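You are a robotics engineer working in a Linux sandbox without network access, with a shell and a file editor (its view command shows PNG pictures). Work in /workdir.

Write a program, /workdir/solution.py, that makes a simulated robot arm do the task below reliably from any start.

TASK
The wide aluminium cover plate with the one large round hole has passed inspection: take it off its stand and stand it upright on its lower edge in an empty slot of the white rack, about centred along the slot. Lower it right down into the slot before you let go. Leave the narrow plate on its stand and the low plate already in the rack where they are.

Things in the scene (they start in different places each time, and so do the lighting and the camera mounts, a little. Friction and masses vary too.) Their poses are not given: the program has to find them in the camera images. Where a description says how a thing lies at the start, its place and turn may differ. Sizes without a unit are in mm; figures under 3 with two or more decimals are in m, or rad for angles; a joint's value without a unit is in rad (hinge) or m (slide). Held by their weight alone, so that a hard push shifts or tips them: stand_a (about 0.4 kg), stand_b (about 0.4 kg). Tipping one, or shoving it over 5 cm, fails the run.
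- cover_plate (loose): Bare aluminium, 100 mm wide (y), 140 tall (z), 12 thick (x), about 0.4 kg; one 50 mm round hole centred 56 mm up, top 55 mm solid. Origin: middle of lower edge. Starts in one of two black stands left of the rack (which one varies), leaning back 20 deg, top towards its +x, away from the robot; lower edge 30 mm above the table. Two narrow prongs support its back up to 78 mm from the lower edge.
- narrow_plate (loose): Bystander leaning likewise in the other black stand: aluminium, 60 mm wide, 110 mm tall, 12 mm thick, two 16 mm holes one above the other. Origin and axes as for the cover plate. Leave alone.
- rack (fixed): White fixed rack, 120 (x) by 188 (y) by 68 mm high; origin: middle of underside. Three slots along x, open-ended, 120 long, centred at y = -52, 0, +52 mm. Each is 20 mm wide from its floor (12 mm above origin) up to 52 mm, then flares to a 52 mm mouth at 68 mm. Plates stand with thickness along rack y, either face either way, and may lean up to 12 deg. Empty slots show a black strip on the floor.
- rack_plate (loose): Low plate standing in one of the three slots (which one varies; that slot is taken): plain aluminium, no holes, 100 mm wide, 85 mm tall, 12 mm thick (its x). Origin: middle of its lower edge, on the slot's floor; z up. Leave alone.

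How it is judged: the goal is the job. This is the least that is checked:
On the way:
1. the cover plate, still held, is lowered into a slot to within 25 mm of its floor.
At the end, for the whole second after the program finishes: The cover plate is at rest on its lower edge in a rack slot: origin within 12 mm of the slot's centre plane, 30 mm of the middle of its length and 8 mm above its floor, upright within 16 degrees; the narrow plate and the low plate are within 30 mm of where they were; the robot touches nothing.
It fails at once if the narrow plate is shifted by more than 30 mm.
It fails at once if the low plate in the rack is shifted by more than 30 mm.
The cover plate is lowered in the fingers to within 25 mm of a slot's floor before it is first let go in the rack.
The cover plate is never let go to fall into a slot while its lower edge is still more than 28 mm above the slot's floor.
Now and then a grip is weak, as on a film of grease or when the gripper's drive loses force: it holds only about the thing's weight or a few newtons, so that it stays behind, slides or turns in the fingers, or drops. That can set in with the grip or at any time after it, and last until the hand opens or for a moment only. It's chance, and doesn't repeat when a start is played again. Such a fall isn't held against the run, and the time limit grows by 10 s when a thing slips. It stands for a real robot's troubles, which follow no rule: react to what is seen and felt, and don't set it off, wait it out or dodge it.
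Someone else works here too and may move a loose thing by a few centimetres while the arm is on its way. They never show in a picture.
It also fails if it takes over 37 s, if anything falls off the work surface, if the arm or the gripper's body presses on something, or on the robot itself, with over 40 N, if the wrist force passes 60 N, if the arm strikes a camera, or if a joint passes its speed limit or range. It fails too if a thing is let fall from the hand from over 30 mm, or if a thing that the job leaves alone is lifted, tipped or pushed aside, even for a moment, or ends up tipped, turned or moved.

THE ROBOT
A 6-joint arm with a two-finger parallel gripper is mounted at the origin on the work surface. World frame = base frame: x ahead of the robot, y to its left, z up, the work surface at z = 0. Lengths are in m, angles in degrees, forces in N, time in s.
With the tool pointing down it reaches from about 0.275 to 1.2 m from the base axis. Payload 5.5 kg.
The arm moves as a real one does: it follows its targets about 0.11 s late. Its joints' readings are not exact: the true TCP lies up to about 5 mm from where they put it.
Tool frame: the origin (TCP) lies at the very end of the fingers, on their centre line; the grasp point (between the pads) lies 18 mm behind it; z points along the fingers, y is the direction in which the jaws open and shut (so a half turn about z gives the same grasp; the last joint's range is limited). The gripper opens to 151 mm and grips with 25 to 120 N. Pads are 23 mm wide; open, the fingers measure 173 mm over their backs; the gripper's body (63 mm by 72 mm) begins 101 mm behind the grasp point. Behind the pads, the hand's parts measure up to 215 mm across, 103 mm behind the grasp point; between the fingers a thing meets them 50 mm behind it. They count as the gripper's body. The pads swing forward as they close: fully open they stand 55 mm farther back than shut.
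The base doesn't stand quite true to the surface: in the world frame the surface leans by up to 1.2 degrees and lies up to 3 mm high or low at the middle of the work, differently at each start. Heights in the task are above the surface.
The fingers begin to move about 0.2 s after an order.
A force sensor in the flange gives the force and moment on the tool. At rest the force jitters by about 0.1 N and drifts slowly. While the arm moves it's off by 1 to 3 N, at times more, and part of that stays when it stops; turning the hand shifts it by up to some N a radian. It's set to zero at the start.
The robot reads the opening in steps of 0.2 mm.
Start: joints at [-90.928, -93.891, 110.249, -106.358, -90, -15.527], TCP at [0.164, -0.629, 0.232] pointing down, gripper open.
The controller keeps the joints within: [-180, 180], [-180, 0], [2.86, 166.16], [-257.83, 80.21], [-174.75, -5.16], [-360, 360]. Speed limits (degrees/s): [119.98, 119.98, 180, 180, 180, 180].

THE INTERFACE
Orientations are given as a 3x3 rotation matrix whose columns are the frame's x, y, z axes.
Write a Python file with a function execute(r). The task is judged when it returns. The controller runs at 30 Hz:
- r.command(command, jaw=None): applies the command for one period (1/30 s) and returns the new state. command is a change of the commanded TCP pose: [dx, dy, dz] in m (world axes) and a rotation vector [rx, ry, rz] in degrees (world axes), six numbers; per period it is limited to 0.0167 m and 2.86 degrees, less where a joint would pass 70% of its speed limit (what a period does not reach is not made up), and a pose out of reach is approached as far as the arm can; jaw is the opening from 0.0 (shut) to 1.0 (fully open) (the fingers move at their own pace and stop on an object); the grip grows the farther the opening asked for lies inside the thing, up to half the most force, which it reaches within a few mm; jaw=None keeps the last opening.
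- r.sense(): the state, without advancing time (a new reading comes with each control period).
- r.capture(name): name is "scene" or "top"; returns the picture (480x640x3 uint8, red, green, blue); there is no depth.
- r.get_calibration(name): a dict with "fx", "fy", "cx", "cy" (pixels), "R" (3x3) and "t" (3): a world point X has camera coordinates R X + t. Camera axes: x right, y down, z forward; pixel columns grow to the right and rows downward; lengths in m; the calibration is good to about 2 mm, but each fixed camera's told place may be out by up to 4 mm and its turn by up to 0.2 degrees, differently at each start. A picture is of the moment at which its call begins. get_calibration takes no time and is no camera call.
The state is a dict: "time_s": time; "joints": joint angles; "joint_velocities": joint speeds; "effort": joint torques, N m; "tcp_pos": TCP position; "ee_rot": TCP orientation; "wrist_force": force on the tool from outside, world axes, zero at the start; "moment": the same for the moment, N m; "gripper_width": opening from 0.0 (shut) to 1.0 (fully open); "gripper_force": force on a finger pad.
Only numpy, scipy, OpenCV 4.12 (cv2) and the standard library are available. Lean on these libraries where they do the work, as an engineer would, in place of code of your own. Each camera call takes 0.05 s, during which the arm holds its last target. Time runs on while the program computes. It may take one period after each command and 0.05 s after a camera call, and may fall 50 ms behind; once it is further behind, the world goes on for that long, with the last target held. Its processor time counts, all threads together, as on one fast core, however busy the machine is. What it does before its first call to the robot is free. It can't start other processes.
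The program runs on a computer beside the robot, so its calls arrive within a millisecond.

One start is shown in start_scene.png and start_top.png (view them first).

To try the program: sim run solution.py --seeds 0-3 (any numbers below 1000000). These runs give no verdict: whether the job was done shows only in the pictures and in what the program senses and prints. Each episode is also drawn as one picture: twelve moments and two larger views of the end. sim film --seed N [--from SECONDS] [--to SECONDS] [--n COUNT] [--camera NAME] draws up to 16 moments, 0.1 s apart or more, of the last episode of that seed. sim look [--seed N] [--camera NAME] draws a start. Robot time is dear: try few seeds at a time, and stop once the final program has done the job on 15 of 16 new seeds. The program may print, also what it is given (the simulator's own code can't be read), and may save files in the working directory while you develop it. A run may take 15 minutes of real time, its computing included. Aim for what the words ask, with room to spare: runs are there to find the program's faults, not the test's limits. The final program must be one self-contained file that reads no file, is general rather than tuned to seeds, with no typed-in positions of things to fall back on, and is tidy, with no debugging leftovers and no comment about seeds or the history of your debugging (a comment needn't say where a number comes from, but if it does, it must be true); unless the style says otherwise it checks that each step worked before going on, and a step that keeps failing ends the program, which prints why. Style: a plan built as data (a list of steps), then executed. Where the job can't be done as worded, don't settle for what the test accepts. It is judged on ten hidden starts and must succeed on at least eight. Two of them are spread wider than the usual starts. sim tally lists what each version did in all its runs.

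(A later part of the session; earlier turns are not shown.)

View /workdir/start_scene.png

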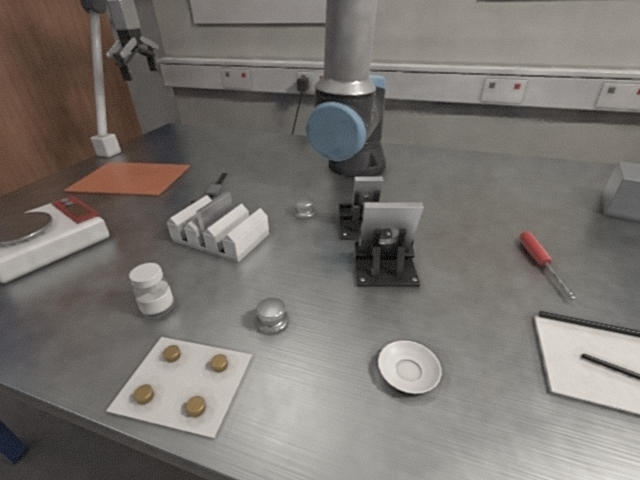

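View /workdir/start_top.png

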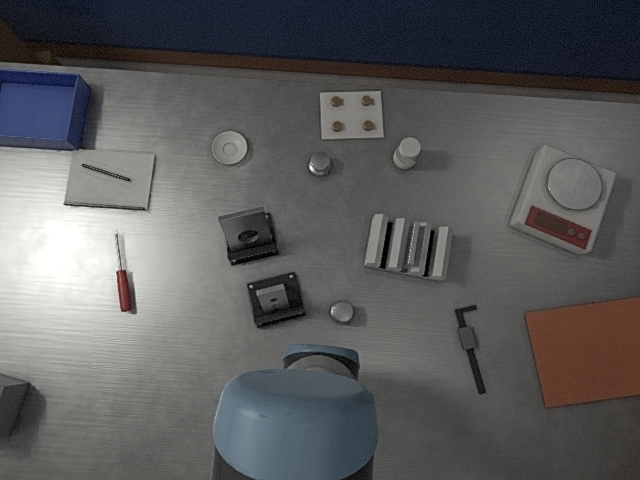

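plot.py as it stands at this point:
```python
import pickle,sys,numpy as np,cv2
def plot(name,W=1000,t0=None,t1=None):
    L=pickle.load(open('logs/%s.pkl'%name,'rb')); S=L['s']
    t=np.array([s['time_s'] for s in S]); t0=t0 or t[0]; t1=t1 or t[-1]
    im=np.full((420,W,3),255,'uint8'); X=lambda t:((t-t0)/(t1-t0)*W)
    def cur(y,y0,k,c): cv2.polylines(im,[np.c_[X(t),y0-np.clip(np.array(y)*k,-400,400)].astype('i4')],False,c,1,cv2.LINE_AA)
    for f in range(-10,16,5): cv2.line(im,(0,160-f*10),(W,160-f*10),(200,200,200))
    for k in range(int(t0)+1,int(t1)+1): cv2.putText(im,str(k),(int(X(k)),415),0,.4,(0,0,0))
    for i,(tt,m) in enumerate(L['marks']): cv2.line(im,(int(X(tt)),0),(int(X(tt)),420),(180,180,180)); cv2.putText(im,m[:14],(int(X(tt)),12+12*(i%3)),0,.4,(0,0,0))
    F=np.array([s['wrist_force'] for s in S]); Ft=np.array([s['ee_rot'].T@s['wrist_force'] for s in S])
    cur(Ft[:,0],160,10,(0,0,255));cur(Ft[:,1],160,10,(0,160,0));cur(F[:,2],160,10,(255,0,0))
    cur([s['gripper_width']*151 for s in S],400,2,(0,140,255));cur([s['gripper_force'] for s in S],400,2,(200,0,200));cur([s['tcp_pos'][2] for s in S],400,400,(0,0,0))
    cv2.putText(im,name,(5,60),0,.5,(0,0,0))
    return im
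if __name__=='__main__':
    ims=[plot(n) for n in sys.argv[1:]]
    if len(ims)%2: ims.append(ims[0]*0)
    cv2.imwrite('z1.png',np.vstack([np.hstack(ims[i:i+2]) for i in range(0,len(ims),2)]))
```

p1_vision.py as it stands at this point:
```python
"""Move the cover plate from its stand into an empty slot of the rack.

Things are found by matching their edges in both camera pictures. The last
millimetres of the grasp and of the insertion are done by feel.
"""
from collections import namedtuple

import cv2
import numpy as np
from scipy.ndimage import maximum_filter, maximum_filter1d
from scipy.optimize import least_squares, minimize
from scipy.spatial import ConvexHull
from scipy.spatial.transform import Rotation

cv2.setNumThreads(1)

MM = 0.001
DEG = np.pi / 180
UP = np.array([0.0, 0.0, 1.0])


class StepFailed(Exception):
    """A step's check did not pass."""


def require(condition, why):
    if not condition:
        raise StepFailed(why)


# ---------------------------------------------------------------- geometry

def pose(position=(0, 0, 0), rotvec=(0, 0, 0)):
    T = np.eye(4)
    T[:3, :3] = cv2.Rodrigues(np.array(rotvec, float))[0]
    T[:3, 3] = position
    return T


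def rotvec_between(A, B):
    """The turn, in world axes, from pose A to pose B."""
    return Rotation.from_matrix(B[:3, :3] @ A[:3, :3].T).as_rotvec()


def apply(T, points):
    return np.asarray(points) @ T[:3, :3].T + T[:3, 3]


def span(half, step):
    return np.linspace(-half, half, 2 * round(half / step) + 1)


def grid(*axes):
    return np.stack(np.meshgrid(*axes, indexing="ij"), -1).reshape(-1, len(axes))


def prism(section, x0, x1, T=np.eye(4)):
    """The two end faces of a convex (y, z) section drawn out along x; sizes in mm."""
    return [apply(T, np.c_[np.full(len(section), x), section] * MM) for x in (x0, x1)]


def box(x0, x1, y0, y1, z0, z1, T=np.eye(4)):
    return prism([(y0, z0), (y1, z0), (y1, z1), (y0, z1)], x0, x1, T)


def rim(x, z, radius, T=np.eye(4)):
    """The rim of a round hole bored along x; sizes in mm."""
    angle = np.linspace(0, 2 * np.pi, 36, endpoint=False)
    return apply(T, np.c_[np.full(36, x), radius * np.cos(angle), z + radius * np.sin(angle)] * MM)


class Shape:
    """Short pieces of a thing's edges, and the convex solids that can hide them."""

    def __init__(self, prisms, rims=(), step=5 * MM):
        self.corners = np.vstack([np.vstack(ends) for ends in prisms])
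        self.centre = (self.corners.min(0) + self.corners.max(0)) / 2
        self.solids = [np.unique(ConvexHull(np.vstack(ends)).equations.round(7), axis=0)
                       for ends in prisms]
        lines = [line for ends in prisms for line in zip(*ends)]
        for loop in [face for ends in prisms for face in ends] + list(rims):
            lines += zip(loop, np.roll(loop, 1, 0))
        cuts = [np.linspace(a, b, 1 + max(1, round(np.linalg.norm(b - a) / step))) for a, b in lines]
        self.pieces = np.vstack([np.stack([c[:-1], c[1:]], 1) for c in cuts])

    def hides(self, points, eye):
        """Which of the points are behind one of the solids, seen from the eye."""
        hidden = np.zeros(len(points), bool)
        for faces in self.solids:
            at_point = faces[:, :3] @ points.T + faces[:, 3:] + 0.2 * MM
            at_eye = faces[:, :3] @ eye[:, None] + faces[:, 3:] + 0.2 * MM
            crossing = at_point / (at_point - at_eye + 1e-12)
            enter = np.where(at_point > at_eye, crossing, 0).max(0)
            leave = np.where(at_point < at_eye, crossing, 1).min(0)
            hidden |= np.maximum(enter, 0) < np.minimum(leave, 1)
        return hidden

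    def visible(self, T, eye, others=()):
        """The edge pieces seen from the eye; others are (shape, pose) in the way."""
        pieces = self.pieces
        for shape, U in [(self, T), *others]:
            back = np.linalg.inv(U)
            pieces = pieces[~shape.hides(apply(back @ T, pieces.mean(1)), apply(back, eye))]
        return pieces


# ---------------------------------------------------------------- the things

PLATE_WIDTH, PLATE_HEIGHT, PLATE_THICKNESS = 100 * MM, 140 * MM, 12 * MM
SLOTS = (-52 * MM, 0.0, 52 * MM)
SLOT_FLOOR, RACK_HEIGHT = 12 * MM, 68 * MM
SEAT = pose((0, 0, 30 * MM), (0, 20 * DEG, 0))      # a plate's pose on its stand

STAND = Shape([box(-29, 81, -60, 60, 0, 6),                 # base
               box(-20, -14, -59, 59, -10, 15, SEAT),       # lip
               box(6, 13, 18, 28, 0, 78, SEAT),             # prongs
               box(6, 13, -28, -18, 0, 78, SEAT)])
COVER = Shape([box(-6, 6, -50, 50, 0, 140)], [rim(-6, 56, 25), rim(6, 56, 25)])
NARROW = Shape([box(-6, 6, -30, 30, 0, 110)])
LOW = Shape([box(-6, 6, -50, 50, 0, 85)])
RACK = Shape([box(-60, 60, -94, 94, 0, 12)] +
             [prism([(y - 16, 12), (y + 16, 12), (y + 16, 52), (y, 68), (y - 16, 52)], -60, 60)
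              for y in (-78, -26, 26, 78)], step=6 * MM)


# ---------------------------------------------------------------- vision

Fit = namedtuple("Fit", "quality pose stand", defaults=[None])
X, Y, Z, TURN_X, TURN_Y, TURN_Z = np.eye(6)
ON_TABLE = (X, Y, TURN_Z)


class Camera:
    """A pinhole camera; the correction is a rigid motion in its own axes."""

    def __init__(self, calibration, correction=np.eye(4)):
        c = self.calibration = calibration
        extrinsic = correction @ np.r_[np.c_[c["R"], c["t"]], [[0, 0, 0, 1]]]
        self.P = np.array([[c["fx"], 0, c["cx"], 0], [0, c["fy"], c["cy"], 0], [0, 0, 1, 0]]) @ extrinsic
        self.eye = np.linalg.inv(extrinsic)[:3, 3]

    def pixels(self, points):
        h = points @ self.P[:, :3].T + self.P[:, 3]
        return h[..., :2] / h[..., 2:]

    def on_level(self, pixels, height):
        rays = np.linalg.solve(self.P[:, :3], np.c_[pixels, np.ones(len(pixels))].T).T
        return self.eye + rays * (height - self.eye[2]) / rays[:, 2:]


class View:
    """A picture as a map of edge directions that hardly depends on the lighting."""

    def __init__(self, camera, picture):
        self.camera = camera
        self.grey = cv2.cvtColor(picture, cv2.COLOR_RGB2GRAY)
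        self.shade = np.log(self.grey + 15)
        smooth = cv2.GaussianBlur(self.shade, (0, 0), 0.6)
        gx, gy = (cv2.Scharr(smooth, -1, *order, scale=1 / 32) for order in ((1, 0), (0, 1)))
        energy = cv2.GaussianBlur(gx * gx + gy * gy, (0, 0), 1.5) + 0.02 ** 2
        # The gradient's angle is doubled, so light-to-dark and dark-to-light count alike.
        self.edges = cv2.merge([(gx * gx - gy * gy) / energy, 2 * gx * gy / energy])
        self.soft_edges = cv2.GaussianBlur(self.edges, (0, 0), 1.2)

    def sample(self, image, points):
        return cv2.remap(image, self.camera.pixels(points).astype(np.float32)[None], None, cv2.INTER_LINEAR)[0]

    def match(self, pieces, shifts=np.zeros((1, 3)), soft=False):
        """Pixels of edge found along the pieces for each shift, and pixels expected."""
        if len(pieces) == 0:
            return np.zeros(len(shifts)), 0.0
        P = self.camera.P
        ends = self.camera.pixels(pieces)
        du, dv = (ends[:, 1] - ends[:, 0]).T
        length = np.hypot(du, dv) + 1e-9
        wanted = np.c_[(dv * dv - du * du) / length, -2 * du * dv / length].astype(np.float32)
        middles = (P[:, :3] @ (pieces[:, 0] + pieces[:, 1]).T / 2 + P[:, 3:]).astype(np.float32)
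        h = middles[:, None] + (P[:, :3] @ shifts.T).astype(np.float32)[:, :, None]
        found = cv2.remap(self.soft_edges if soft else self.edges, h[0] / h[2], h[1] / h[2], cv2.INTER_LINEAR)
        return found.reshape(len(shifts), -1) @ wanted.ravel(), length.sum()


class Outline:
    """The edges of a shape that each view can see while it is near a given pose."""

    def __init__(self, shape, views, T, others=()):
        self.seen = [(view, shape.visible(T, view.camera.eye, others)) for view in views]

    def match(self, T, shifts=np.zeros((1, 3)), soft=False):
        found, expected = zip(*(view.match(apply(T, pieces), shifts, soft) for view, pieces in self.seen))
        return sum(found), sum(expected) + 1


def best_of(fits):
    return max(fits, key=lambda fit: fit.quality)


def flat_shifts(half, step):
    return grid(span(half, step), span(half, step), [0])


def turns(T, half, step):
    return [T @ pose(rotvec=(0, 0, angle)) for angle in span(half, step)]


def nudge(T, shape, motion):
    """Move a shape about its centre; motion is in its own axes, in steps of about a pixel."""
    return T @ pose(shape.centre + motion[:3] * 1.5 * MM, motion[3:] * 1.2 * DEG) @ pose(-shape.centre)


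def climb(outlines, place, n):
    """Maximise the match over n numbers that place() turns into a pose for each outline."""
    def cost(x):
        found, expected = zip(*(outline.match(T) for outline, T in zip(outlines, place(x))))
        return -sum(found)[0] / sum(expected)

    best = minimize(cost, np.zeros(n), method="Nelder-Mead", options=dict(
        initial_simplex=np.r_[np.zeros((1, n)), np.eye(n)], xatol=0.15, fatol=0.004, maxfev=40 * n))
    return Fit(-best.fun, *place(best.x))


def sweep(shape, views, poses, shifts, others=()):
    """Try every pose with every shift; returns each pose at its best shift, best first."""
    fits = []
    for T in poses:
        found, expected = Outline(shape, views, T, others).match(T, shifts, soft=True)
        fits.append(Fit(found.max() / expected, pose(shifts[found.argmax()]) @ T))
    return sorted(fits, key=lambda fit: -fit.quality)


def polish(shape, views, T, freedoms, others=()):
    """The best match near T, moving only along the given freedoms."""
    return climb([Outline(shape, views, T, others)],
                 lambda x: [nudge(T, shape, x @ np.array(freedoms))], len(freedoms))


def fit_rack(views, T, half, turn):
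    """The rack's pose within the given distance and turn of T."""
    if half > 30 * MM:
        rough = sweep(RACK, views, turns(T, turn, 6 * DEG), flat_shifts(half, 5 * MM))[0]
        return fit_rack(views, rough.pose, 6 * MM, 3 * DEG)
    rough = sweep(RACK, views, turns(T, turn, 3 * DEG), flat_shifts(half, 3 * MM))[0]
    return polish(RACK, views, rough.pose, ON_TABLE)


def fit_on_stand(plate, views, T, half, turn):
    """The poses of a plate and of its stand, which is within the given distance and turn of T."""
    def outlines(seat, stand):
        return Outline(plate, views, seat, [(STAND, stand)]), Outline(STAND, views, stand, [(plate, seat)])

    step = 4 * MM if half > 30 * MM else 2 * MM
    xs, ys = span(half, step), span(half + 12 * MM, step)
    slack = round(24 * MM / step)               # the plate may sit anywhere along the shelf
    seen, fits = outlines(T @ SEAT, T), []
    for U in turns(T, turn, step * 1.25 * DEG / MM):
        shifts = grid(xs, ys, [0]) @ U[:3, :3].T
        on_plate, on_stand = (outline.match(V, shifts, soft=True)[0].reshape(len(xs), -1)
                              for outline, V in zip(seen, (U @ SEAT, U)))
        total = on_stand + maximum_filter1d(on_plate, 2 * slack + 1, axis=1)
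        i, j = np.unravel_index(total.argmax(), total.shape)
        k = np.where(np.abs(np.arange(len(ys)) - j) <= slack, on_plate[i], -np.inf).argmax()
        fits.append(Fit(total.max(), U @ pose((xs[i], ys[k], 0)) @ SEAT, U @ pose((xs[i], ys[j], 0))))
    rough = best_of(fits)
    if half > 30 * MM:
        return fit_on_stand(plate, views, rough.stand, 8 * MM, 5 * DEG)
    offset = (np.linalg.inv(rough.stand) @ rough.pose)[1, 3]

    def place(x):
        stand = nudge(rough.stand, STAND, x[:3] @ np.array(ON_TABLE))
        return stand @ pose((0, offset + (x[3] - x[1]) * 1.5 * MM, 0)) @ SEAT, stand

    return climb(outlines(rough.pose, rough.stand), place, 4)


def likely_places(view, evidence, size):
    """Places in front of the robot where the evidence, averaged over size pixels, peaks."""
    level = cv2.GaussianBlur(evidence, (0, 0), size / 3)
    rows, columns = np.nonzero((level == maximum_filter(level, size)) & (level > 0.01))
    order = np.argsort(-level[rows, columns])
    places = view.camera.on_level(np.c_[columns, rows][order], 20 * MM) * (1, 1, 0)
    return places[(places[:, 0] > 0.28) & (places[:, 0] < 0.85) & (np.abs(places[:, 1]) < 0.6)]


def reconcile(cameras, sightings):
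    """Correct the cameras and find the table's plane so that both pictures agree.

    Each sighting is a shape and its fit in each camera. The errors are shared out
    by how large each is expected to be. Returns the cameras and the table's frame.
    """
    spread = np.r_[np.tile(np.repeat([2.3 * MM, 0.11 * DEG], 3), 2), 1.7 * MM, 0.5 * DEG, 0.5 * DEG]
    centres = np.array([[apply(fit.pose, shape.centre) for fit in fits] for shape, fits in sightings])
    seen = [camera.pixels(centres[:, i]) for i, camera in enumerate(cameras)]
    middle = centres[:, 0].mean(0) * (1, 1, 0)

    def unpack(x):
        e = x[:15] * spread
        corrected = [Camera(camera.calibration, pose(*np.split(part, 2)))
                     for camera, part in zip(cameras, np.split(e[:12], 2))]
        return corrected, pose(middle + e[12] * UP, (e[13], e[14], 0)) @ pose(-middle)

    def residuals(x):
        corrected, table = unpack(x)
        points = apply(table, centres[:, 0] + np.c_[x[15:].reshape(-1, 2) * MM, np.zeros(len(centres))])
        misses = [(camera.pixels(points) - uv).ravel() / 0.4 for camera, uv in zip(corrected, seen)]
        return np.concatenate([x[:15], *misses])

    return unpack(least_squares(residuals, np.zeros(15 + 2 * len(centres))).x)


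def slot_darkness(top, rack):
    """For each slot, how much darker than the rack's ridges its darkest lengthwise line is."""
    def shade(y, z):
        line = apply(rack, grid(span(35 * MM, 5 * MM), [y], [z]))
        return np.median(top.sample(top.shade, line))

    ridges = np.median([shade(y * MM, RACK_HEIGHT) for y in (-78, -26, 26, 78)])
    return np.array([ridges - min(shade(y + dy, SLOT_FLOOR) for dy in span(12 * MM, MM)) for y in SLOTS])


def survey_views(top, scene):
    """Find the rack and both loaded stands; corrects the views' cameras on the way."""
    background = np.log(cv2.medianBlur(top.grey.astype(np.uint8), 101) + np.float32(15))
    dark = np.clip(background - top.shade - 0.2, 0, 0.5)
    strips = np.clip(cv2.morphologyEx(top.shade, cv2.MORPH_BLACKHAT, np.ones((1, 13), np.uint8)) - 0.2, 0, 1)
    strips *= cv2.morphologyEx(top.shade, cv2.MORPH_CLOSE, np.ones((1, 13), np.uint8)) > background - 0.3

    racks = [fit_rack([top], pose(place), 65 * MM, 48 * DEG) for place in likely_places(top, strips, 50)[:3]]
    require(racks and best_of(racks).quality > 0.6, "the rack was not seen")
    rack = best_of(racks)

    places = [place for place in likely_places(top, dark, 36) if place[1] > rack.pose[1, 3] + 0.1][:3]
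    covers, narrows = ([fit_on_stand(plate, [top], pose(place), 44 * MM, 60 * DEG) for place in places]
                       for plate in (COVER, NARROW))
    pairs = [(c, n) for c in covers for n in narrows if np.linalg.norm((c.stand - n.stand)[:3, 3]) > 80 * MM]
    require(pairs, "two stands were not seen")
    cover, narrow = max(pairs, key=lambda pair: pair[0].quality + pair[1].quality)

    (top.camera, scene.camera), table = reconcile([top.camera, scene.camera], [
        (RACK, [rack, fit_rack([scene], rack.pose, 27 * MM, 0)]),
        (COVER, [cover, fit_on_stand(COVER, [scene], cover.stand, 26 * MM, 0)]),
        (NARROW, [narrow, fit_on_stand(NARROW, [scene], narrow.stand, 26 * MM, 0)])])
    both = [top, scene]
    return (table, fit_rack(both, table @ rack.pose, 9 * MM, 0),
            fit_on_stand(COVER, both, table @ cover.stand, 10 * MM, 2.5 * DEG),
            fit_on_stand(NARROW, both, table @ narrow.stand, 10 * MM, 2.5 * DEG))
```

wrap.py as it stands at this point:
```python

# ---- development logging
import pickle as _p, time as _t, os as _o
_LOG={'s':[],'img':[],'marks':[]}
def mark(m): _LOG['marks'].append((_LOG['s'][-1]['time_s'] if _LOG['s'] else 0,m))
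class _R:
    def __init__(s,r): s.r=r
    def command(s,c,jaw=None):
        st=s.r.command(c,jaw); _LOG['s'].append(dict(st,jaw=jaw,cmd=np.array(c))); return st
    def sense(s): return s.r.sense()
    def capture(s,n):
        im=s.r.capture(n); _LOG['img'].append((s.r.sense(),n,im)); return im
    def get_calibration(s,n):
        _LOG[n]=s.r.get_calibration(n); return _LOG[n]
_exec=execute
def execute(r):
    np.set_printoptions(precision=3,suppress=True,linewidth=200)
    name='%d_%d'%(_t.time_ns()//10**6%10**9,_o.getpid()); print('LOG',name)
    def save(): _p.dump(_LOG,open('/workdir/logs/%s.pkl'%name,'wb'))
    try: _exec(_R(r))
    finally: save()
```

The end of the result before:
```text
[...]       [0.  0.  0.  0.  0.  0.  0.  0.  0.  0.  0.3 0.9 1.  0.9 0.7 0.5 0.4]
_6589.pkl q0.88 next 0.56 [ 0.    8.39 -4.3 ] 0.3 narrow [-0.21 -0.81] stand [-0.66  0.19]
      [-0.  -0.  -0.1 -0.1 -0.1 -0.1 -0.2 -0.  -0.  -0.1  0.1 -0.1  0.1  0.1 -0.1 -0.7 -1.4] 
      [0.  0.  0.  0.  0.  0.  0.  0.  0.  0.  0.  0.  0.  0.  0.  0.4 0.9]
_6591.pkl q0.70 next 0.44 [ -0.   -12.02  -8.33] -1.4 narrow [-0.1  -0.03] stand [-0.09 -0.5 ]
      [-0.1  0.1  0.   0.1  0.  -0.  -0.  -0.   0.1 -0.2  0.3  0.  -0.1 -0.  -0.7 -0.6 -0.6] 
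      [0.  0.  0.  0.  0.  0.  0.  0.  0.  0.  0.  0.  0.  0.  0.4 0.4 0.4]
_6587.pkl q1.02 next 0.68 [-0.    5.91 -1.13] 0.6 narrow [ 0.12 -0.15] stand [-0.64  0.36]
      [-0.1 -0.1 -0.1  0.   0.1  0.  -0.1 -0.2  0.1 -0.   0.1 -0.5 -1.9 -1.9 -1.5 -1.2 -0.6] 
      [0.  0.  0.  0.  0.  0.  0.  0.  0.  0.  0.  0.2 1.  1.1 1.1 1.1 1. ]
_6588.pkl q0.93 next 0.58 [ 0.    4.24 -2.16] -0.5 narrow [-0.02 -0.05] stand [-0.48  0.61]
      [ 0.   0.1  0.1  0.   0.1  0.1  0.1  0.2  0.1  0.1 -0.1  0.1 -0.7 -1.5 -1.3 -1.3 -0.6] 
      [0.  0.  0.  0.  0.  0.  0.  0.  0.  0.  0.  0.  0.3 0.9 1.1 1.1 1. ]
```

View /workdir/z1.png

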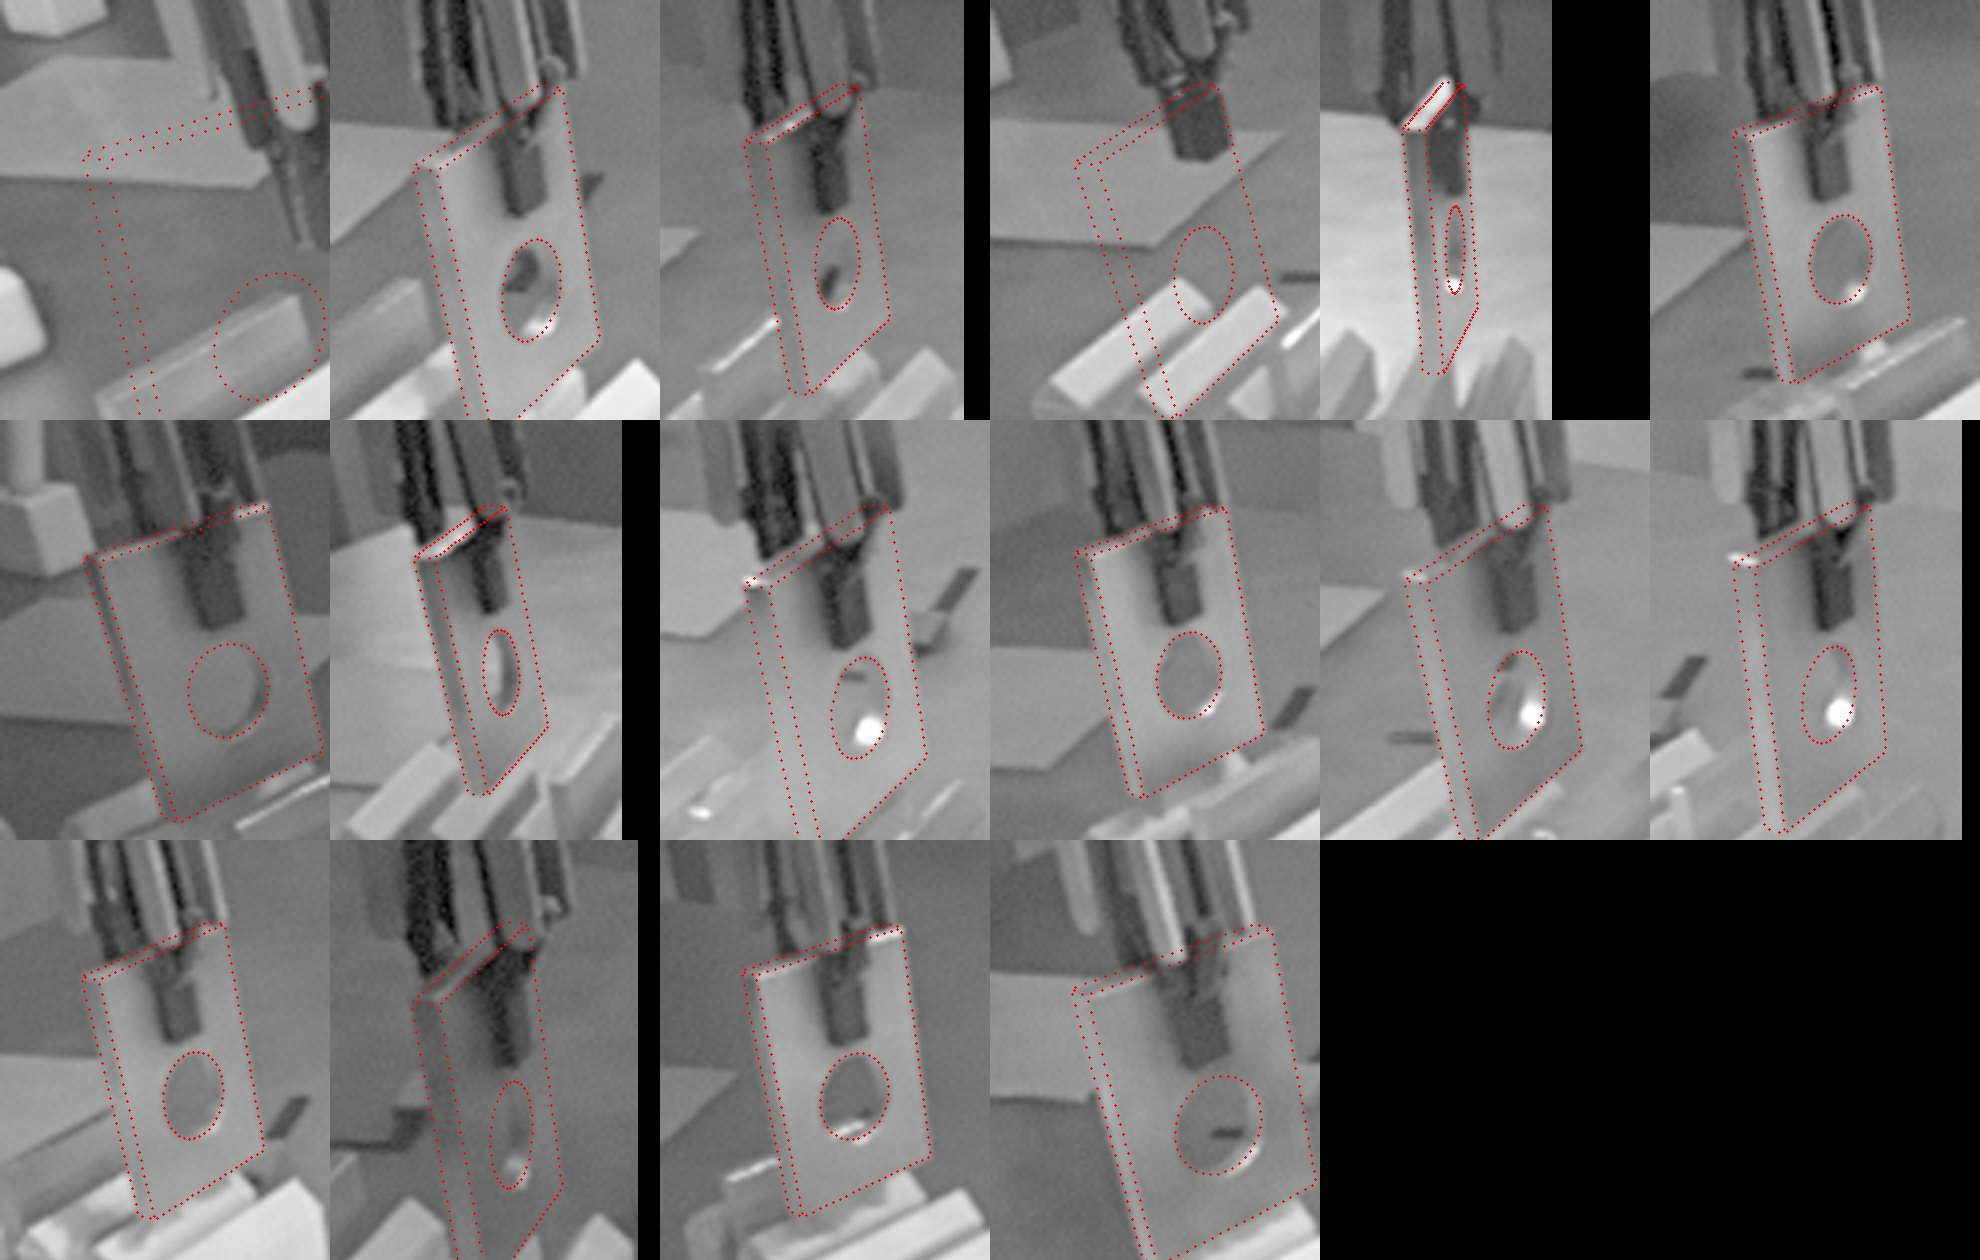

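```bash
cd /workdir; python - <<'E'
s=open('p1_vision.py').read()
s=s.replace('''def apply(T, points):''','''def angle_between(A, B):
    return np.linalg.norm(rotvec_between(A, B))


def distance(A, B):
    return np.linalg.norm(A[:3, 3] - B[:3, 3])


def unit(vector):
    return vector / np.linalg.norm(vector)


def apply(T, points):''')
s=s.replace('''        return pieces


# ---''','''        return pieces

    def gap(self, T, other, U):
        """About how far this shape at T is from another at U; negative if they overlap."""
        def one_way(solid_shape, V, edge_shape, W):
            points = apply(np.linalg.inv(V) @ W, edge_shape.pieces[:, 0]).T
            return min((faces[:, :3] @ points + faces[:, 3:]).max(0).min() for faces in solid_shape.solids)

        return min(one_way(self, T, other, U), one_way(other, U, self, T))


# ---''')
s=s.replace("np.linalg.norm((c.stand - n.stand)[:3, 3])","distance(c.stand, n.stand)")
s=s.replace('''class StepFailed(Exception):
    """A step's check did not pass."""
''','''class StepFailed(Exception):
    """A step's check did not pass."""


class PlateLost(StepFailed):
    """The plate is no longer between the fingers."""
''')
s+='''

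def in_slot(rack, y, lean=0.0):
    """The pose of a plate standing in the middle of the slot at y."""
    return rack @ pose((0, y, SLOT_FLOOR), (0, 0, 90 * DEG)) @ pose(rotvec=(0, lean, 0))


def fit_in_slot(plate, views, rack, y, others=()):
    """The pose of a plate standing in a slot, at any lean and anywhere along it."""
    others = [(RACK, rack), *others]
    shifts = grid(span(45 * MM, 3 * MM), span(4 * MM, 2 * MM), [0]) @ rack[:3, :3].T
    rough = sweep(plate, views, [in_slot(rack, y, lean) for lean in span(12 * DEG, 3 * DEG)], shifts, others)[0]
    return polish(plate, views, rough.pose, (Y, Z, TURN_Y), others)


def fit_in_hand(view, T, tcp, others):
    """The pose of the held plate, expected at T; it may have slid down or turned in the fingers."""
    # One picture can't tell depth, so the plate is only moved across the line of sight.
    across = unit(np.cross(T[:3, 3] - view.camera.eye, UP))
    shifts = grid(span(21 * MM, 3 * MM), np.arange(-51, 13, 3) * MM) @ np.array([across, UP])
    pads = tcp @ pose((0, 0, -PAD_CENTRE))
    poses = [pads @ pose(rotvec=(0, angle, 0)) @ np.linalg.inv(pads) @ T for angle in span(32 * DEG, 4 * DEG)]
    freedoms = [np.r_[across @ T[:3, :3], 0, 0, 0], np.r_[UP @ T[:3, :3], 0, 0, 0],
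                np.r_[0, 0, 0, tcp[:3, 1] @ T[:3, :3]]]
    return best_of(polish(COVER, [view], fit.pose, freedoms, others)
                   for fit in sweep(COVER, [view], poses, shifts, others)[:2])


def clearest(shape, views, T, others):
    """How well a shape at T matches in the view that shows it best; the arm may hide it in one."""
    matches = [Outline(shape, [view], T, others).match(T) for view in views]
    return max(found[0] / expected for found, expected in matches)


def find_fallen_plate(views, earlier, table, others):
    raise StepFailed("not yet")
'''
open('p1_vision.py','w').write(s)
E
cat > p2_robot.py <<'E'


# ---------------------------------------------------------------- the hand and its grasps

FULL_OPENING = 151 * MM
PAD_CENTRE = 18 * MM                # behind the fingertips
FINGER_SWING = 81 * MM              # radius of the arc on which the pads open
WRIST_CENTRE = 400 * MM             # behind the TCP
FIRM_GRIP = 40.0                    # pad force, N

# hold: the TCP's pose in the plate's frame; size: the plate between the pads;
# opening: before and after the grip; from_table: the fingertips must first feel for the table.
Grasp = namedtuple("Grasp", "hold size opening from_table")


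def recess(opening):
    """How far the fingertips stand behind the TCP."""
    return FINGER_SWING - np.sqrt(FINGER_SWING ** 2 - (opening / 2) ** 2)


@cache
def hand_shape(opening):
    half, tip = opening / 2 / MM, -recess(opening) / MM
    parts = [box(-32, 32, -36, 36, -260, -119), box(-55, 55, -55, 55, -460, -260)]
    for side in (1, -1):
        link = [(half, tip - 45), (half + 20, tip - 45), (45 + 0.82 * half, -121), (10, -121)]
        parts += [box(-11.5, 11.5, side * half, side * (half + 11), tip - 45, tip),
                  prism(np.multiply(link, (side, 1)), -17, 17)]
    return Shape(parts, step=10 * MM)


def make_grasps():
    """Ways to hold the plate near its top, best first: by its faces, then by its side edges."""
    def hold(jaw_turn, tilt, depth):
        pointing_down = pose((0, 0, 110 * MM), (0, 0, jaw_turn)) @ pose(rotvec=(np.pi, 0, 0))
        return pointing_down @ pose(rotvec=(0, tilt * DEG, 0)) @ pose((0, 0, depth))

    grasps = [Grasp(hold(90 * DEG, tilt, PAD_CENTRE), PLATE_THICKNESS, 42 * MM, False)
              for tilt in (0, 25, -25, 45, -45)]
    grasps += [Grasp(hold(0, tilt, recess(PLATE_WIDTH) + PAD_CENTRE), PLATE_WIDTH, 120 * MM, False)
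               for tilt in (0, 25, -25, 45, -45, 60, -60)]
    for tilt in (50, -50, 60, -60, 40, -40, 68, -68):
        # Only so deep that the pads' corners stop short of the plate's far face.
        depth = (5 - 11.5 * np.cos(tilt * DEG)) / abs(np.sin(tilt * DEG)) * MM
        grasps.append(Grasp(hold(0, tilt, recess(PLATE_WIDTH) + depth), PLATE_WIDTH, 120 * MM, True))
    return grasps


GRASPS = make_grasps()
HALF_TURN = pose(rotvec=(0, 0, np.pi))


# ---------------------------------------------------------------- the arm

PERIOD = 1 / 30


class Arm:
    """Keeps track of the commanded pose and moves it smoothly."""

    def __init__(self, robot):
        self.robot = robot
        self.state = robot.sense()
        self.target = self.tcp
        self.opening = FULL_OPENING

    @property
    def tcp(self):
        T = pose(self.state["tcp_pos"])
        T[:3, :3] = self.state["ee_rot"]
        return T

    @property
    def width(self):
        return self.state["gripper_width"] * FULL_OPENING

    @property
    def force(self):
        return self.state["wrist_force"]

    def tick(self, T):
        change = np.r_[T[:3, 3] - self.target[:3, 3], rotvec_between(self.target, T) / DEG]
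        self.state = self.robot.command(change, self.opening / FULL_OPENING)
        self.target = T

    def creep(self, velocity):
        self.tick(pose(velocity * PERIOD) @ self.target)

    def rest(self, seconds):
        """Stand still; returns the mean wrist force."""
        forces = []
        for _ in range(round(seconds / PERIOD)):
            self.tick(self.target)
            forces.append(self.force)
        return np.mean(forces, 0)

    def open(self, opening):
        self.opening = opening
        for _ in range(45):
            self.tick(self.target)
            if abs(self.width - opening) < 2 * MM:
                return
        raise StepFailed("the fingers did not open")

    def move(self, goal, speed, watch=lambda: None, swing=False):
        """Go to a pose in a straight line, or swinging round the base; watch runs every period."""
        start, share = self.target, np.linspace(0, 1, 60)
        path = np.linspace(start[:3, 3], goal[:3, 3], len(share))
        bearings = np.arctan2(path[:, 1], path[:, 0])
        if swing:
            radii = np.linspace(*np.hypot(*path[[0, -1], :2].T), len(share))
            bearings = np.linspace(bearings[0], bearings[-1], len(share))
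            path[:, 0], path[:, 1] = radii * np.cos(bearings), radii * np.sin(bearings)
        turn = rotvec_between(start, goal)
        base_turn = bearings[-1] - bearings[0]
        cruise = max(np.linalg.norm(np.diff(path, axis=0), axis=1).sum() / speed,
                     np.linalg.norm(turn) / (75 * DEG), abs(base_turn) / (65 * DEG),
                     np.linalg.norm(turn - base_turn * UP) / (90 * DEG), PERIOD)
        ramp = np.clip(cruise, 0.15, 0.15 + speed)
        pace = np.convolve(np.ones(int(np.ceil(cruise / PERIOD))), np.hanning(round(ramp / PERIOD) + 2))
        for done in np.cumsum(pace) / pace.sum():
            T = pose(rotvec=done * turn) @ start
            T[:3, 3] = [np.interp(done, share, axis) for axis in path.T]
            self.tick(T)
            watch()

    def arrive(self, goal, speed, watch=lambda: None, swing=False):
        """Move, come to rest, and make up for whatever the controller left out."""
        for _ in range(3):
            self.move(goal, speed, watch, swing)
            self.rest(0.17)
            if distance(self.tcp, goal) < 2 * MM and angle_between(self.tcp, goal) < 0.6 * DEG:
                return
            self.rest(0.2)
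            self.target = self.tcp
        raise StepFailed("the arm could not reach its goal")

    def guard(self, limit):
        """A watch that fails when the wrist force has changed by more than the limit."""
        before = self.force

        def watch():
            require(np.linalg.norm(self.force - before) < limit, "the hand met something in its way")
        return watch

    def feel_along(self, direction, reach, speed, push):
        """Creep until something pushes back with the given force; says whether it did."""
        before = self.rest(0.1)
        for _ in range(round(reach / speed / PERIOD)):
            self.creep(direction * speed)
            if (before - self.force) @ direction > push:
                return True
        return False


# ---------------------------------------------------------------- the job

TRAVEL_HEIGHT = 210 * MM            # of the empty hand's TCP
CARRY_HEIGHT = 165 * MM             # of the plate's lowest point; the narrow plate's top is at 135
STAND_OFF = 85 * MM                 # from a grasp, back along the fingers
SEATED = 11 * MM                    # a stop this near the slot's floor is the floor
SEEN = 0.45                         # match quality at which a plate counts as seen


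class Job:
    """The robot and what is known about the scene."""

    def __init__(self, robot):
        self.robot = robot
        self.arm = Arm(robot)
        self.lookout = self.arm.tcp         # at its start the arm hides nothing from the cameras
        self.cameras = {name: Camera(robot.get_calibration(name)) for name in ("top", "scene")}
        self.first_views = self.table = self.rack = self.stand = self.slot = None
        self.bystanders = []                # (shape, pose) of what is to be left alone
        self.plate = None                   # Fit of the cover plate where it lies
        self.grasp = None
        self.seat = None                    # where the plate is to stand in the rack
        self.picked_at = None               # TCP pose
        self.weak_periods = 0               # for how long the grip has been weak
        self.hold_known = False             # no slip since the plate was last seen in the hand

    @property
    def obstacles(self):
        return [(RACK, self.rack), (STAND, self.stand), *self.bystanders]

    @property
    def held_plate(self):
        return self.arm.tcp @ np.linalg.inv(self.grasp.hold)

    @property
    def height_in_slot(self):
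        return (np.linalg.inv(self.seat) @ self.held_plate)[2, 3]

    @property
    def holding(self):
        return self.arm.opening == 0 and self.arm.width > self.grasp.size - 6 * MM

    def view(self, name):
        pictures = [self.robot.capture(name) for _ in range(2)]
        return View(self.cameras[name], np.mean(pictures, 0, dtype=np.float32))

    def look(self):
        return [self.view(name) for name in self.cameras]

    def watch_grip(self):
        if not self.holding:
            raise PlateLost("the plate slipped out of the fingers")
        weak = self.arm.state["gripper_force"] < FIRM_GRIP
        self.weak_periods = self.weak_periods + 1 if weak else 0
        self.hold_known &= not weak

    def has_room(self, tcp, grasp):
        """Whether the arm can take this pose with the open hand clear of everything."""
        wrist = apply(tcp, (0, 0, -WRIST_CENTRE))
        if tcp[2, 2] > -0.3 or not 0.3 < np.hypot(*wrist[:2]) < 1.05:
            return False
        if any(np.linalg.norm(wrist - camera.eye) < 0.25 for camera in self.cameras.values()):
            return False
        hand = hand_shape(grasp.opening)
        above_table = apply(np.linalg.inv(self.table) @ tcp, hand.corners)[:, 2].min()
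        return (above_table > (0 if grasp.from_table else 12 * MM)
                and all(hand.gap(tcp, shape, T) > 3 * MM for shape, T in self.obstacles))

    def choose_grasp(self):
        """The best grasp with room both at the plate and at the rack, turning the hand least."""
        for grasp in GRASPS:
            hold = min((grasp.hold, grasp.hold @ HALF_TURN),
                       key=lambda hold: angle_between(self.arm.target, self.plate.pose @ hold))
            tcp = self.plate.pose @ hold
            if not all(self.has_room(tcp @ pose((0, 0, -back)), grasp) for back in (0, STAND_OFF / 2, STAND_OFF)):
                continue
            seats = [in_slot(self.rack, self.slot) @ turn for turn in (np.eye(4), HALF_TURN)]
            seats = [seat for seat in seats if self.has_room(seat @ hold, grasp)]
            if seats:
                self.grasp = grasp._replace(hold=hold)
                self.seat = min(seats, key=lambda seat: angle_between(tcp, seat @ hold))
                return
        raise StepFailed("there is no room to grasp the plate where it lies")

    def see_on_stand(self):
        """The plate's Fit if it is on its stand, which may have been moved; else None."""
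        views = self.look()
        fit = fit_on_stand(COVER, views, self.stand, 56 * MM, 20 * DEG)
        return fit if clearest(COVER, views, fit.pose, [(STAND, fit.stand)]) > 0.6 else None

    def see_in_hand(self):
        """Update where the plate sits in the fingers, if the picture shows it."""
        tcp = self.arm.tcp
        in_the_way = [(hand_shape(self.grasp.size), tcp), *self.obstacles]
        fit = fit_in_hand(self.view("scene"), self.held_plate, tcp, in_the_way)
        self.hold_known = fit.quality > SEEN
        if self.hold_known:
            self.grasp = self.grasp._replace(hold=np.linalg.inv(fit.pose) @ tcp)


def at_least(T, height):
    return pose(UP * max(0, height - T[2, 3])) @ T


# ---------------------------------------------------------------- the steps

def survey(job):
    """Find the rack, an empty slot, and both plates on their stands."""
    views = job.first_views = job.look()
    job.table, rack, job.plate, narrow = survey_views(*views)
    require(min(rack.quality, job.plate.quality) > 0.6, "the rack or the cover plate was not seen clearly")
    job.cameras = {name: view.camera for name, view in zip(job.cameras, views)}
    job.rack, job.stand = rack.pose, job.plate.stand

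    darkness = slot_darkness(views[0], job.rack)
    require(darkness.max() > 0.5, "no empty slot was seen")
    taken = SLOTS[darkness.argmin()]
    empty = [y for y, dark in zip(SLOTS, darkness) if dark > 0.8 * darkness.max()]
    job.slot = max(empty, key=lambda y: abs(y - taken))
    low = fit_in_slot(LOW, views, job.rack, taken)
    job.bystanders = [(STAND, narrow.stand), (NARROW, narrow.pose), (LOW, low.pose)]


def approach(job):
    """Bring the open hand to just short of the plate."""
    arm = job.arm
    job.choose_grasp()
    arm.opening = job.grasp.opening
    goal = job.plate.pose @ job.grasp.hold @ pose((0, 0, -STAND_OFF))
    far = distance(arm.target, goal) > 0.1
    if far:
        arm.move(at_least(goal, TRAVEL_HEIGHT), 0.44, arm.guard(25), swing=True)
    arm.arrive(goal, 0.15, arm.guard(12))


def confirm_plate(job):
    """Check that nobody has moved the plate on its stand in the meantime."""
    if job.plate.stand is None:
        return
    fit = job.see_on_stand()
    if fit is None:
        raise PlateLost("the plate is no longer on its stand")
    if distance(fit.pose, job.plate.pose) > 5 * MM or angle_between(fit.pose, job.plate.pose) > 3 * DEG:
        job.plate, job.stand = fit, fit.stand
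        raise StepFailed("the plate has been moved")


def straddle(job):
    """Put the open fingers round the plate."""
    arm, grasp = job.arm, job.grasp
    goal = job.plate.pose @ grasp.hold
    if not grasp.from_table:
        arm.arrive(goal, 0.09, arm.guard(5))
        return
    arm.arrive(pose(UP * 8 * MM) @ goal, 0.09, arm.guard(5))
    require(arm.feel_along(-UP, 28 * MM, 14 * MM, 2.5), "the fingertips did not find the table")
    swing_down = (recess(grasp.opening) - recess(grasp.size)) * -goal[2, 2]
    arm.arrive(pose(UP * (swing_down + 1 * MM)) @ arm.tcp, 0.05)


def grip(job):
    """Close slowly; when one pad touches first, move the hand over so as not to drag the plate."""
    arm, size = job.arm, job.grasp.size
    jaw_axis = arm.target[:3, 1]
    before = arm.rest(0.13)
    off_centre = None
    for opening in np.arange(min(arm.opening, size + 20 * MM), size - 4 * MM, -1 * MM):
        arm.opening = opening
        push = (arm.force - before) @ jaw_axis
        if off_centre is None and arm.state["gripper_force"] > 0.1 and abs(push) > 0.4:
            off_centre = np.sign(push) * max(arm.width - size, 0) / 2
        step = np.clip(off_centre or 0, -1.2 * MM, 1.2 * MM)
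        off_centre = off_centre and off_centre - step
        arm.creep(jaw_axis * step / PERIOD)
    arm.opening = 0
    arm.rest(0.4)
    job.picked_at, job.weak_periods = arm.target, 0
    require(abs(arm.width - size) < 5 * MM, "the fingers did not close on the plate")
    require(arm.state["gripper_force"] > FIRM_GRIP, "the grip is weak")


def lift(job):
    """Draw the plate out along its own plane if it stands, straight up if it lies."""
    arm, plate = job.arm, job.held_plate
    direction = unit(0.9 * plate[:3, 2] + 0.1 * UP) if plate[2, 2] > 0.85 else UP
    rise = CARRY_HEIGHT - apply(plate, COVER.corners)[:, 2].min()
    guard = arm.guard(25)

    def watch():
        guard()
        job.watch_grip()
        require(job.weak_periods < 6, "the grip is weak")

    arm.move(pose(direction * rise / direction[2]) @ arm.target, 0.15, watch)


def carry(job):
    """Bring the plate upright over its slot."""
    guard = job.arm.guard(30)

    def watch():
        job.watch_grip()
        guard()

    job.arm.arrive(at_least(job.seat, CARRY_HEIGHT) @ job.grasp.hold, 0.3, watch, swing=True)


def align(job):
    """See how the plate sits in the fingers and line it up with the slot's mouth."""
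    arm = job.arm
    job.watch_grip()
    job.see_in_hand()
    above_floor = RACK_HEIGHT - SLOT_FLOOR + (8 * MM if job.hold_known else 40 * MM)
    arm.arrive(job.seat @ pose(UP * above_floor) @ job.grasp.hold, 0.15, job.watch_grip)


def lower(job):
    """Lower the plate until it stops, giving way sideways where the slot's flare pushes it."""
    arm = job.arm
    sideways, up = job.seat[:3, 0], job.seat[:3, 2]
    hanging = arm.rest(0.17)
    lowest, stalled = job.height_in_slot, 0
    while stalled < 0.9 / PERIOD:
        job.watch_grip()
        force, height = arm.force - hanging, job.height_in_slot
        push, support = force @ sideways, force @ up
        require(height > -SEATED - 3 * MM, "the slot's floor was not felt")
        if support > 3 and height < SEATED:
            return
        descent = 24 * MM if job.hold_known and height > 8 * MM else 12 * MM
        descent *= np.clip((4 - support) / 3, -0.3, 1)
        give = np.clip(np.sign(push) * max(abs(push) - 0.8, 0) * 4 * MM, -20 * MM, 20 * MM)
        arm.creep(give * sideways - descent * up)
        lowest, stalled = (height, 0) if height < lowest - 1 * MM else (lowest, stalled + 1)
    # An early stop is the floor only if the plate has slid down in the fingers.
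    job.see_in_hand()
    require(job.hold_known and job.height_in_slot < SEATED, "the plate stopped short of the slot's floor")


def let_go(job):
    """Open the fingers and draw them back clear of the plate."""
    arm = job.arm
    arm.open(job.grasp.opening)
    arm.rest(0.1)
    arm.arrive(arm.target @ pose((0, 0, -STAND_OFF)), 0.12, arm.guard(10))


def confirm_result(job):
    """See that the plate stands in the slot; the arm steps aside if one camera isn't enough."""
    fit = fit_in_slot(COVER, [job.view("scene")], job.rack, job.slot, job.bystanders)
    if fit.quality < SEEN:
        step_aside(job)
        fit = fit_in_slot(COVER, job.look(), job.rack, job.slot, job.bystanders)
    require(fit.quality > SEEN, "the plate was not seen in its slot")
    _, along, height = (np.linalg.inv(job.seat) @ fit.pose)[:3, 3]
    require(abs(along) < 25 * MM and height < 8 * MM, "the plate is not seated in the middle of its slot")
    print(f"The cover plate stands in its slot, {abs(along) / MM:.0f} mm from the middle.")


def raise_plate(job):
    """Take the plate straight up out of the slot for another try."""
    rise = max(0, CARRY_HEIGHT - job.held_plate[2, 3])
    job.arm.move(pose(UP * rise) @ job.arm.target, 0.12, job.watch_grip)


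def put_back(job):
    """Lower a badly held plate to where it came from."""
    arm = job.arm
    way = job.picked_at[:3, 3] - arm.target[:3, 3]
    length = np.linalg.norm(way)
    if not job.holding or length < 2 * MM:
        return
    # It may have slid in the fingers, so the last part is done by feel.
    by_feel = min(length, 48 * MM)
    arm.move(pose(-unit(way) * by_feel) @ job.picked_at, 0.12)
    arm.feel_along(unit(way), by_feel, 25 * MM, 5)


def back_off(job):
    """Open the hand and draw it back along the fingers."""
    arm = job.arm
    arm.open(job.grasp.opening)
    arm.arrive(arm.target @ pose((0, 0, -60 * MM)), 0.15)


def step_aside(job):
    """Take the arm out of the cameras' way."""
    arm = job.arm
    arm.move(at_least(arm.target, TRAVEL_HEIGHT), 0.25)
    lookout = min((job.lookout, job.lookout @ HALF_TURN), key=lambda T: angle_between(arm.target, T))
    arm.arrive(lookout, 0.46, swing=True)


def find_plate(job):
    """Find the plate again: on its stand, or wherever it has fallen."""
    fit = job.see_on_stand()
    if fit is not None:
        job.stand = fit.stand
    else:
        step_aside(job)
        fit = find_fallen_plate(job.look(), job.first_views, job.table, job.obstacles)
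    job.plate = fit


# ---------------------------------------------------------------- the plan

PICK = [approach, confirm_plate, straddle, grip, lift]
PLACE = [carry, align, lower, let_go, confirm_result]
PLAN = [survey, *PICK, *PLACE]
START_OVER = [back_off, find_plate, *PICK, *PLACE]

# What to do in place of the rest of the plan when a step fails; for any other step, and
# whenever the plate is lost, it is START_OVER.
FALLBACKS = {
    survey: PLAN,
    approach: [find_plate, *PICK, *PLACE],
    confirm_plate: PICK + PLACE,
    lift: [put_back, *START_OVER],
    carry: [raise_plate, *PLACE],
    align: [raise_plate, *PLACE],
    lower: [raise_plate, *PLACE],
    raise_plate: PLACE,
    let_go: [back_off, confirm_result],
    confirm_result: [find_plate, *PICK, *PLACE],
    find_plate: [find_plate, *PICK, *PLACE],
}
TRIES = 3


def execute(r):
    job = Job(r)
    agenda, failures = deque(PLAN), Counter()
    while agenda:
        step = agenda.popleft()
        try:
            step(job)
        except StepFailed as failure:
            failures[step] += 1
            print(f"{r.sense()['time_s']:.1f} s, {step.__name__}: {failure}")
            if failures[step] >= TRIES:
                print(f"Giving up: {step.__name__} failed {TRIES} times.")
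                return
            lost = isinstance(failure, PlateLost)
            agenda = deque(START_OVER if lost else FALLBACKS.get(step, START_OVER))
E
sed -i 's/^from collections import namedtuple/from collections import Counter, deque, namedtuple\nfrom functools import cache/' p1_vision.py
python - <<'E'
s=open('/workdir/wrap.py').read()
s=s.replace("        st=s.r.command(c,jaw);","""        if _DROP and _LOG['marks'] and not _LOG.get('dropped'):
            tm,m=_LOG['marks'][-1]
            if m==_DROP[0] and _LOG['s'][-1]['time_s']>tm+_DROP[1]: _LOG['dropped']=_LOG['s'][-1]['time_s']; print('DROP INJECTED',_DROP)
        if _LOG.get('dropped') and _LOG['s'][-1]['time_s']<_LOG['dropped']+_DROP[2]: jaw=_DROP[3]
        st=s.r.command(c,jaw);""")
s=s.replace("_exec=execute","""_DROP=None
#DROP
import sys as _s
def _wrap(f):
    def g(job):
        mark(f.__name__); _LOG['job']=job
        try: return f(job)
        finally:
            if f.__name__ in _VERBOSE: print('  ',f.__name__,'t=%.1f'%job.arm.state['time_s'],_VERBOSE[f.__name__](job))
    g.__name__=f.__name__; return g
_VERBOSE={'grip':lambda j:(1e3*(np.linalg.inv(j.plate.pose@j.grasp.hold)@j.arm.target)[:3,3],round(j.arm.width*1e3,1)),
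 'align':lambda j:(j.hold_known,1e3*j.grasp.hold[:3,3],j.grasp.hold[:3,2]),
 'lower':lambda j:1e3*(np.linalg.inv(j.seat)@j.held_plate)[:3,3],
 'find_plate':lambda j:(round(j.plate.quality,2),j.plate.pose[:3,3],j.plate.pose[:3,2],j.plate.pose[:3,0])}
_W={}
def _w(f): return _W.setdefault(f,_wrap(f))
_lists={id(l):l for l in [PLAN,START_OVER,*FALLBACKS.values()]}
for _l in _lists.values(): _l[:]=[_w(f) for f in _l]
FALLBACKS={_w(k):v for k,v in FALLBACKS.items()}
_exec=execute""")
s=s.replace("    def save(): _p.dump","    def save(): _LOG.pop('job',0); _p.dump")
open('/workdir/wrap.py','w').write(s)
E
cat > go.sh <<'E'
#!/bin/bash
# go.sh seeds [drop-expression]
cd /workdir; cat p1_vision.py p2_robot.py > solution.py
mv logs/* old/ 2>/dev/null
(cat solution.py; sed "s/^#DROP/_DROP=${2:-None}/" wrap.py) > try.py
sim run try.py --seeds $1 | grep -v printed: | sed 's/(forces smoothed.*limit)//' | cut -c1-200
python plot.py $(ls logs | sed 's/.pkl//')
E
chmod +x go.sh; ./go.sh 16-19
```

View /workdir/z1.png

```text
seed 16: ran (19.33 s, 0.87 s of it while the program computed)
  peaks : {'wrist_N': 11.45, 'joint_speed': 0.36}
    LOG 215769246_5759
       grip t=7.7 (array([ 0.   , -3.516,  0.   ]), 10.0)
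       align t=13.0 (np.True_, array([ 3.672, -0.838, 95.806]), array([ 0.   , -0.006, -1.   ]))
       lower t=16.2 [-0.455 -0.15  -0.758]
    The cover plate stands in its slot, 0 mm from the middle.
seed 17: ran (23.02 s, 1.65 s of it while the program computed)
  peaks : {'wrist_N': 14.01, 'joint_speed': 0.4}
    LOG 215769238_5757
       grip t=7.2 (array([ 0.   , -3.516,  0.   ]), 11.3)
    7.2 s, grip: the grip is weak
       find_plate t=8.5 (np.float64(0.86), array([ 0.464, -0.052,  0.029]), array([ 0.304, -0.169,  0.938]), array([ 0.836, -0.425, -0.347]))
       grip t=12.3 (array([ 0.   , -3.073,  0.   ]), 10.0)
       align t=16.6 (np.True_, array([ 4.916,  6.244, 92.524]), array([ 0.   ,  0.008, -1.   ]))
       lower t=19.9 [-0.172 -0.255 -1.018]
    The cover plate stands in its slot, 0 mm from the middle.
seed 18: ran (19.07 s, 0.8 s of it while the program computed)
  peaks : {'wrist_N': 16.36, 'joint_speed': 0.49}
    LOG 215769267_5758
       grip t=7.8 (array([ 0. , -1.2,  0. ]), 10.0)
       align t=12.5 (np.True_, array([-0.482, -2.884, 95.252]), array([ 0.   , -0.019, -1.   ]))
       lower t=16.0 [-2.388  0.158 -2.611]
    The cover plate stands in its slot, 5 mm from the middle.
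seed 19: ran (20.02 s, 0.79 s of it while the program computed)
  peaks : {'wrist_N': 9.54, 'joint_speed': 0.45}
    LOG 215769242_5760
       grip t=7.2 (array([ 0.   , -3.516,  0.   ]), 10.0)
       align t=12.4 (np.True_, array([-0.35 , -0.258, 97.278]), array([ 0.   , -0.014, -1.   ]))
       lower t=16.9 [-5.833  0.206 -7.32 ]
    The cover plate stands in its slot, 6 mm from the middle.
seed 16 drawn, picture: /workdir/pics/film_34_16.png
seed 17 drawn, picture: /workdir/pics/film_34_17.png
seed 18 drawn, picture: /workdir/pics/film_34_18.png
seed 19 drawn, picture: /workdir/pics/film_34_19.png
4 run
```

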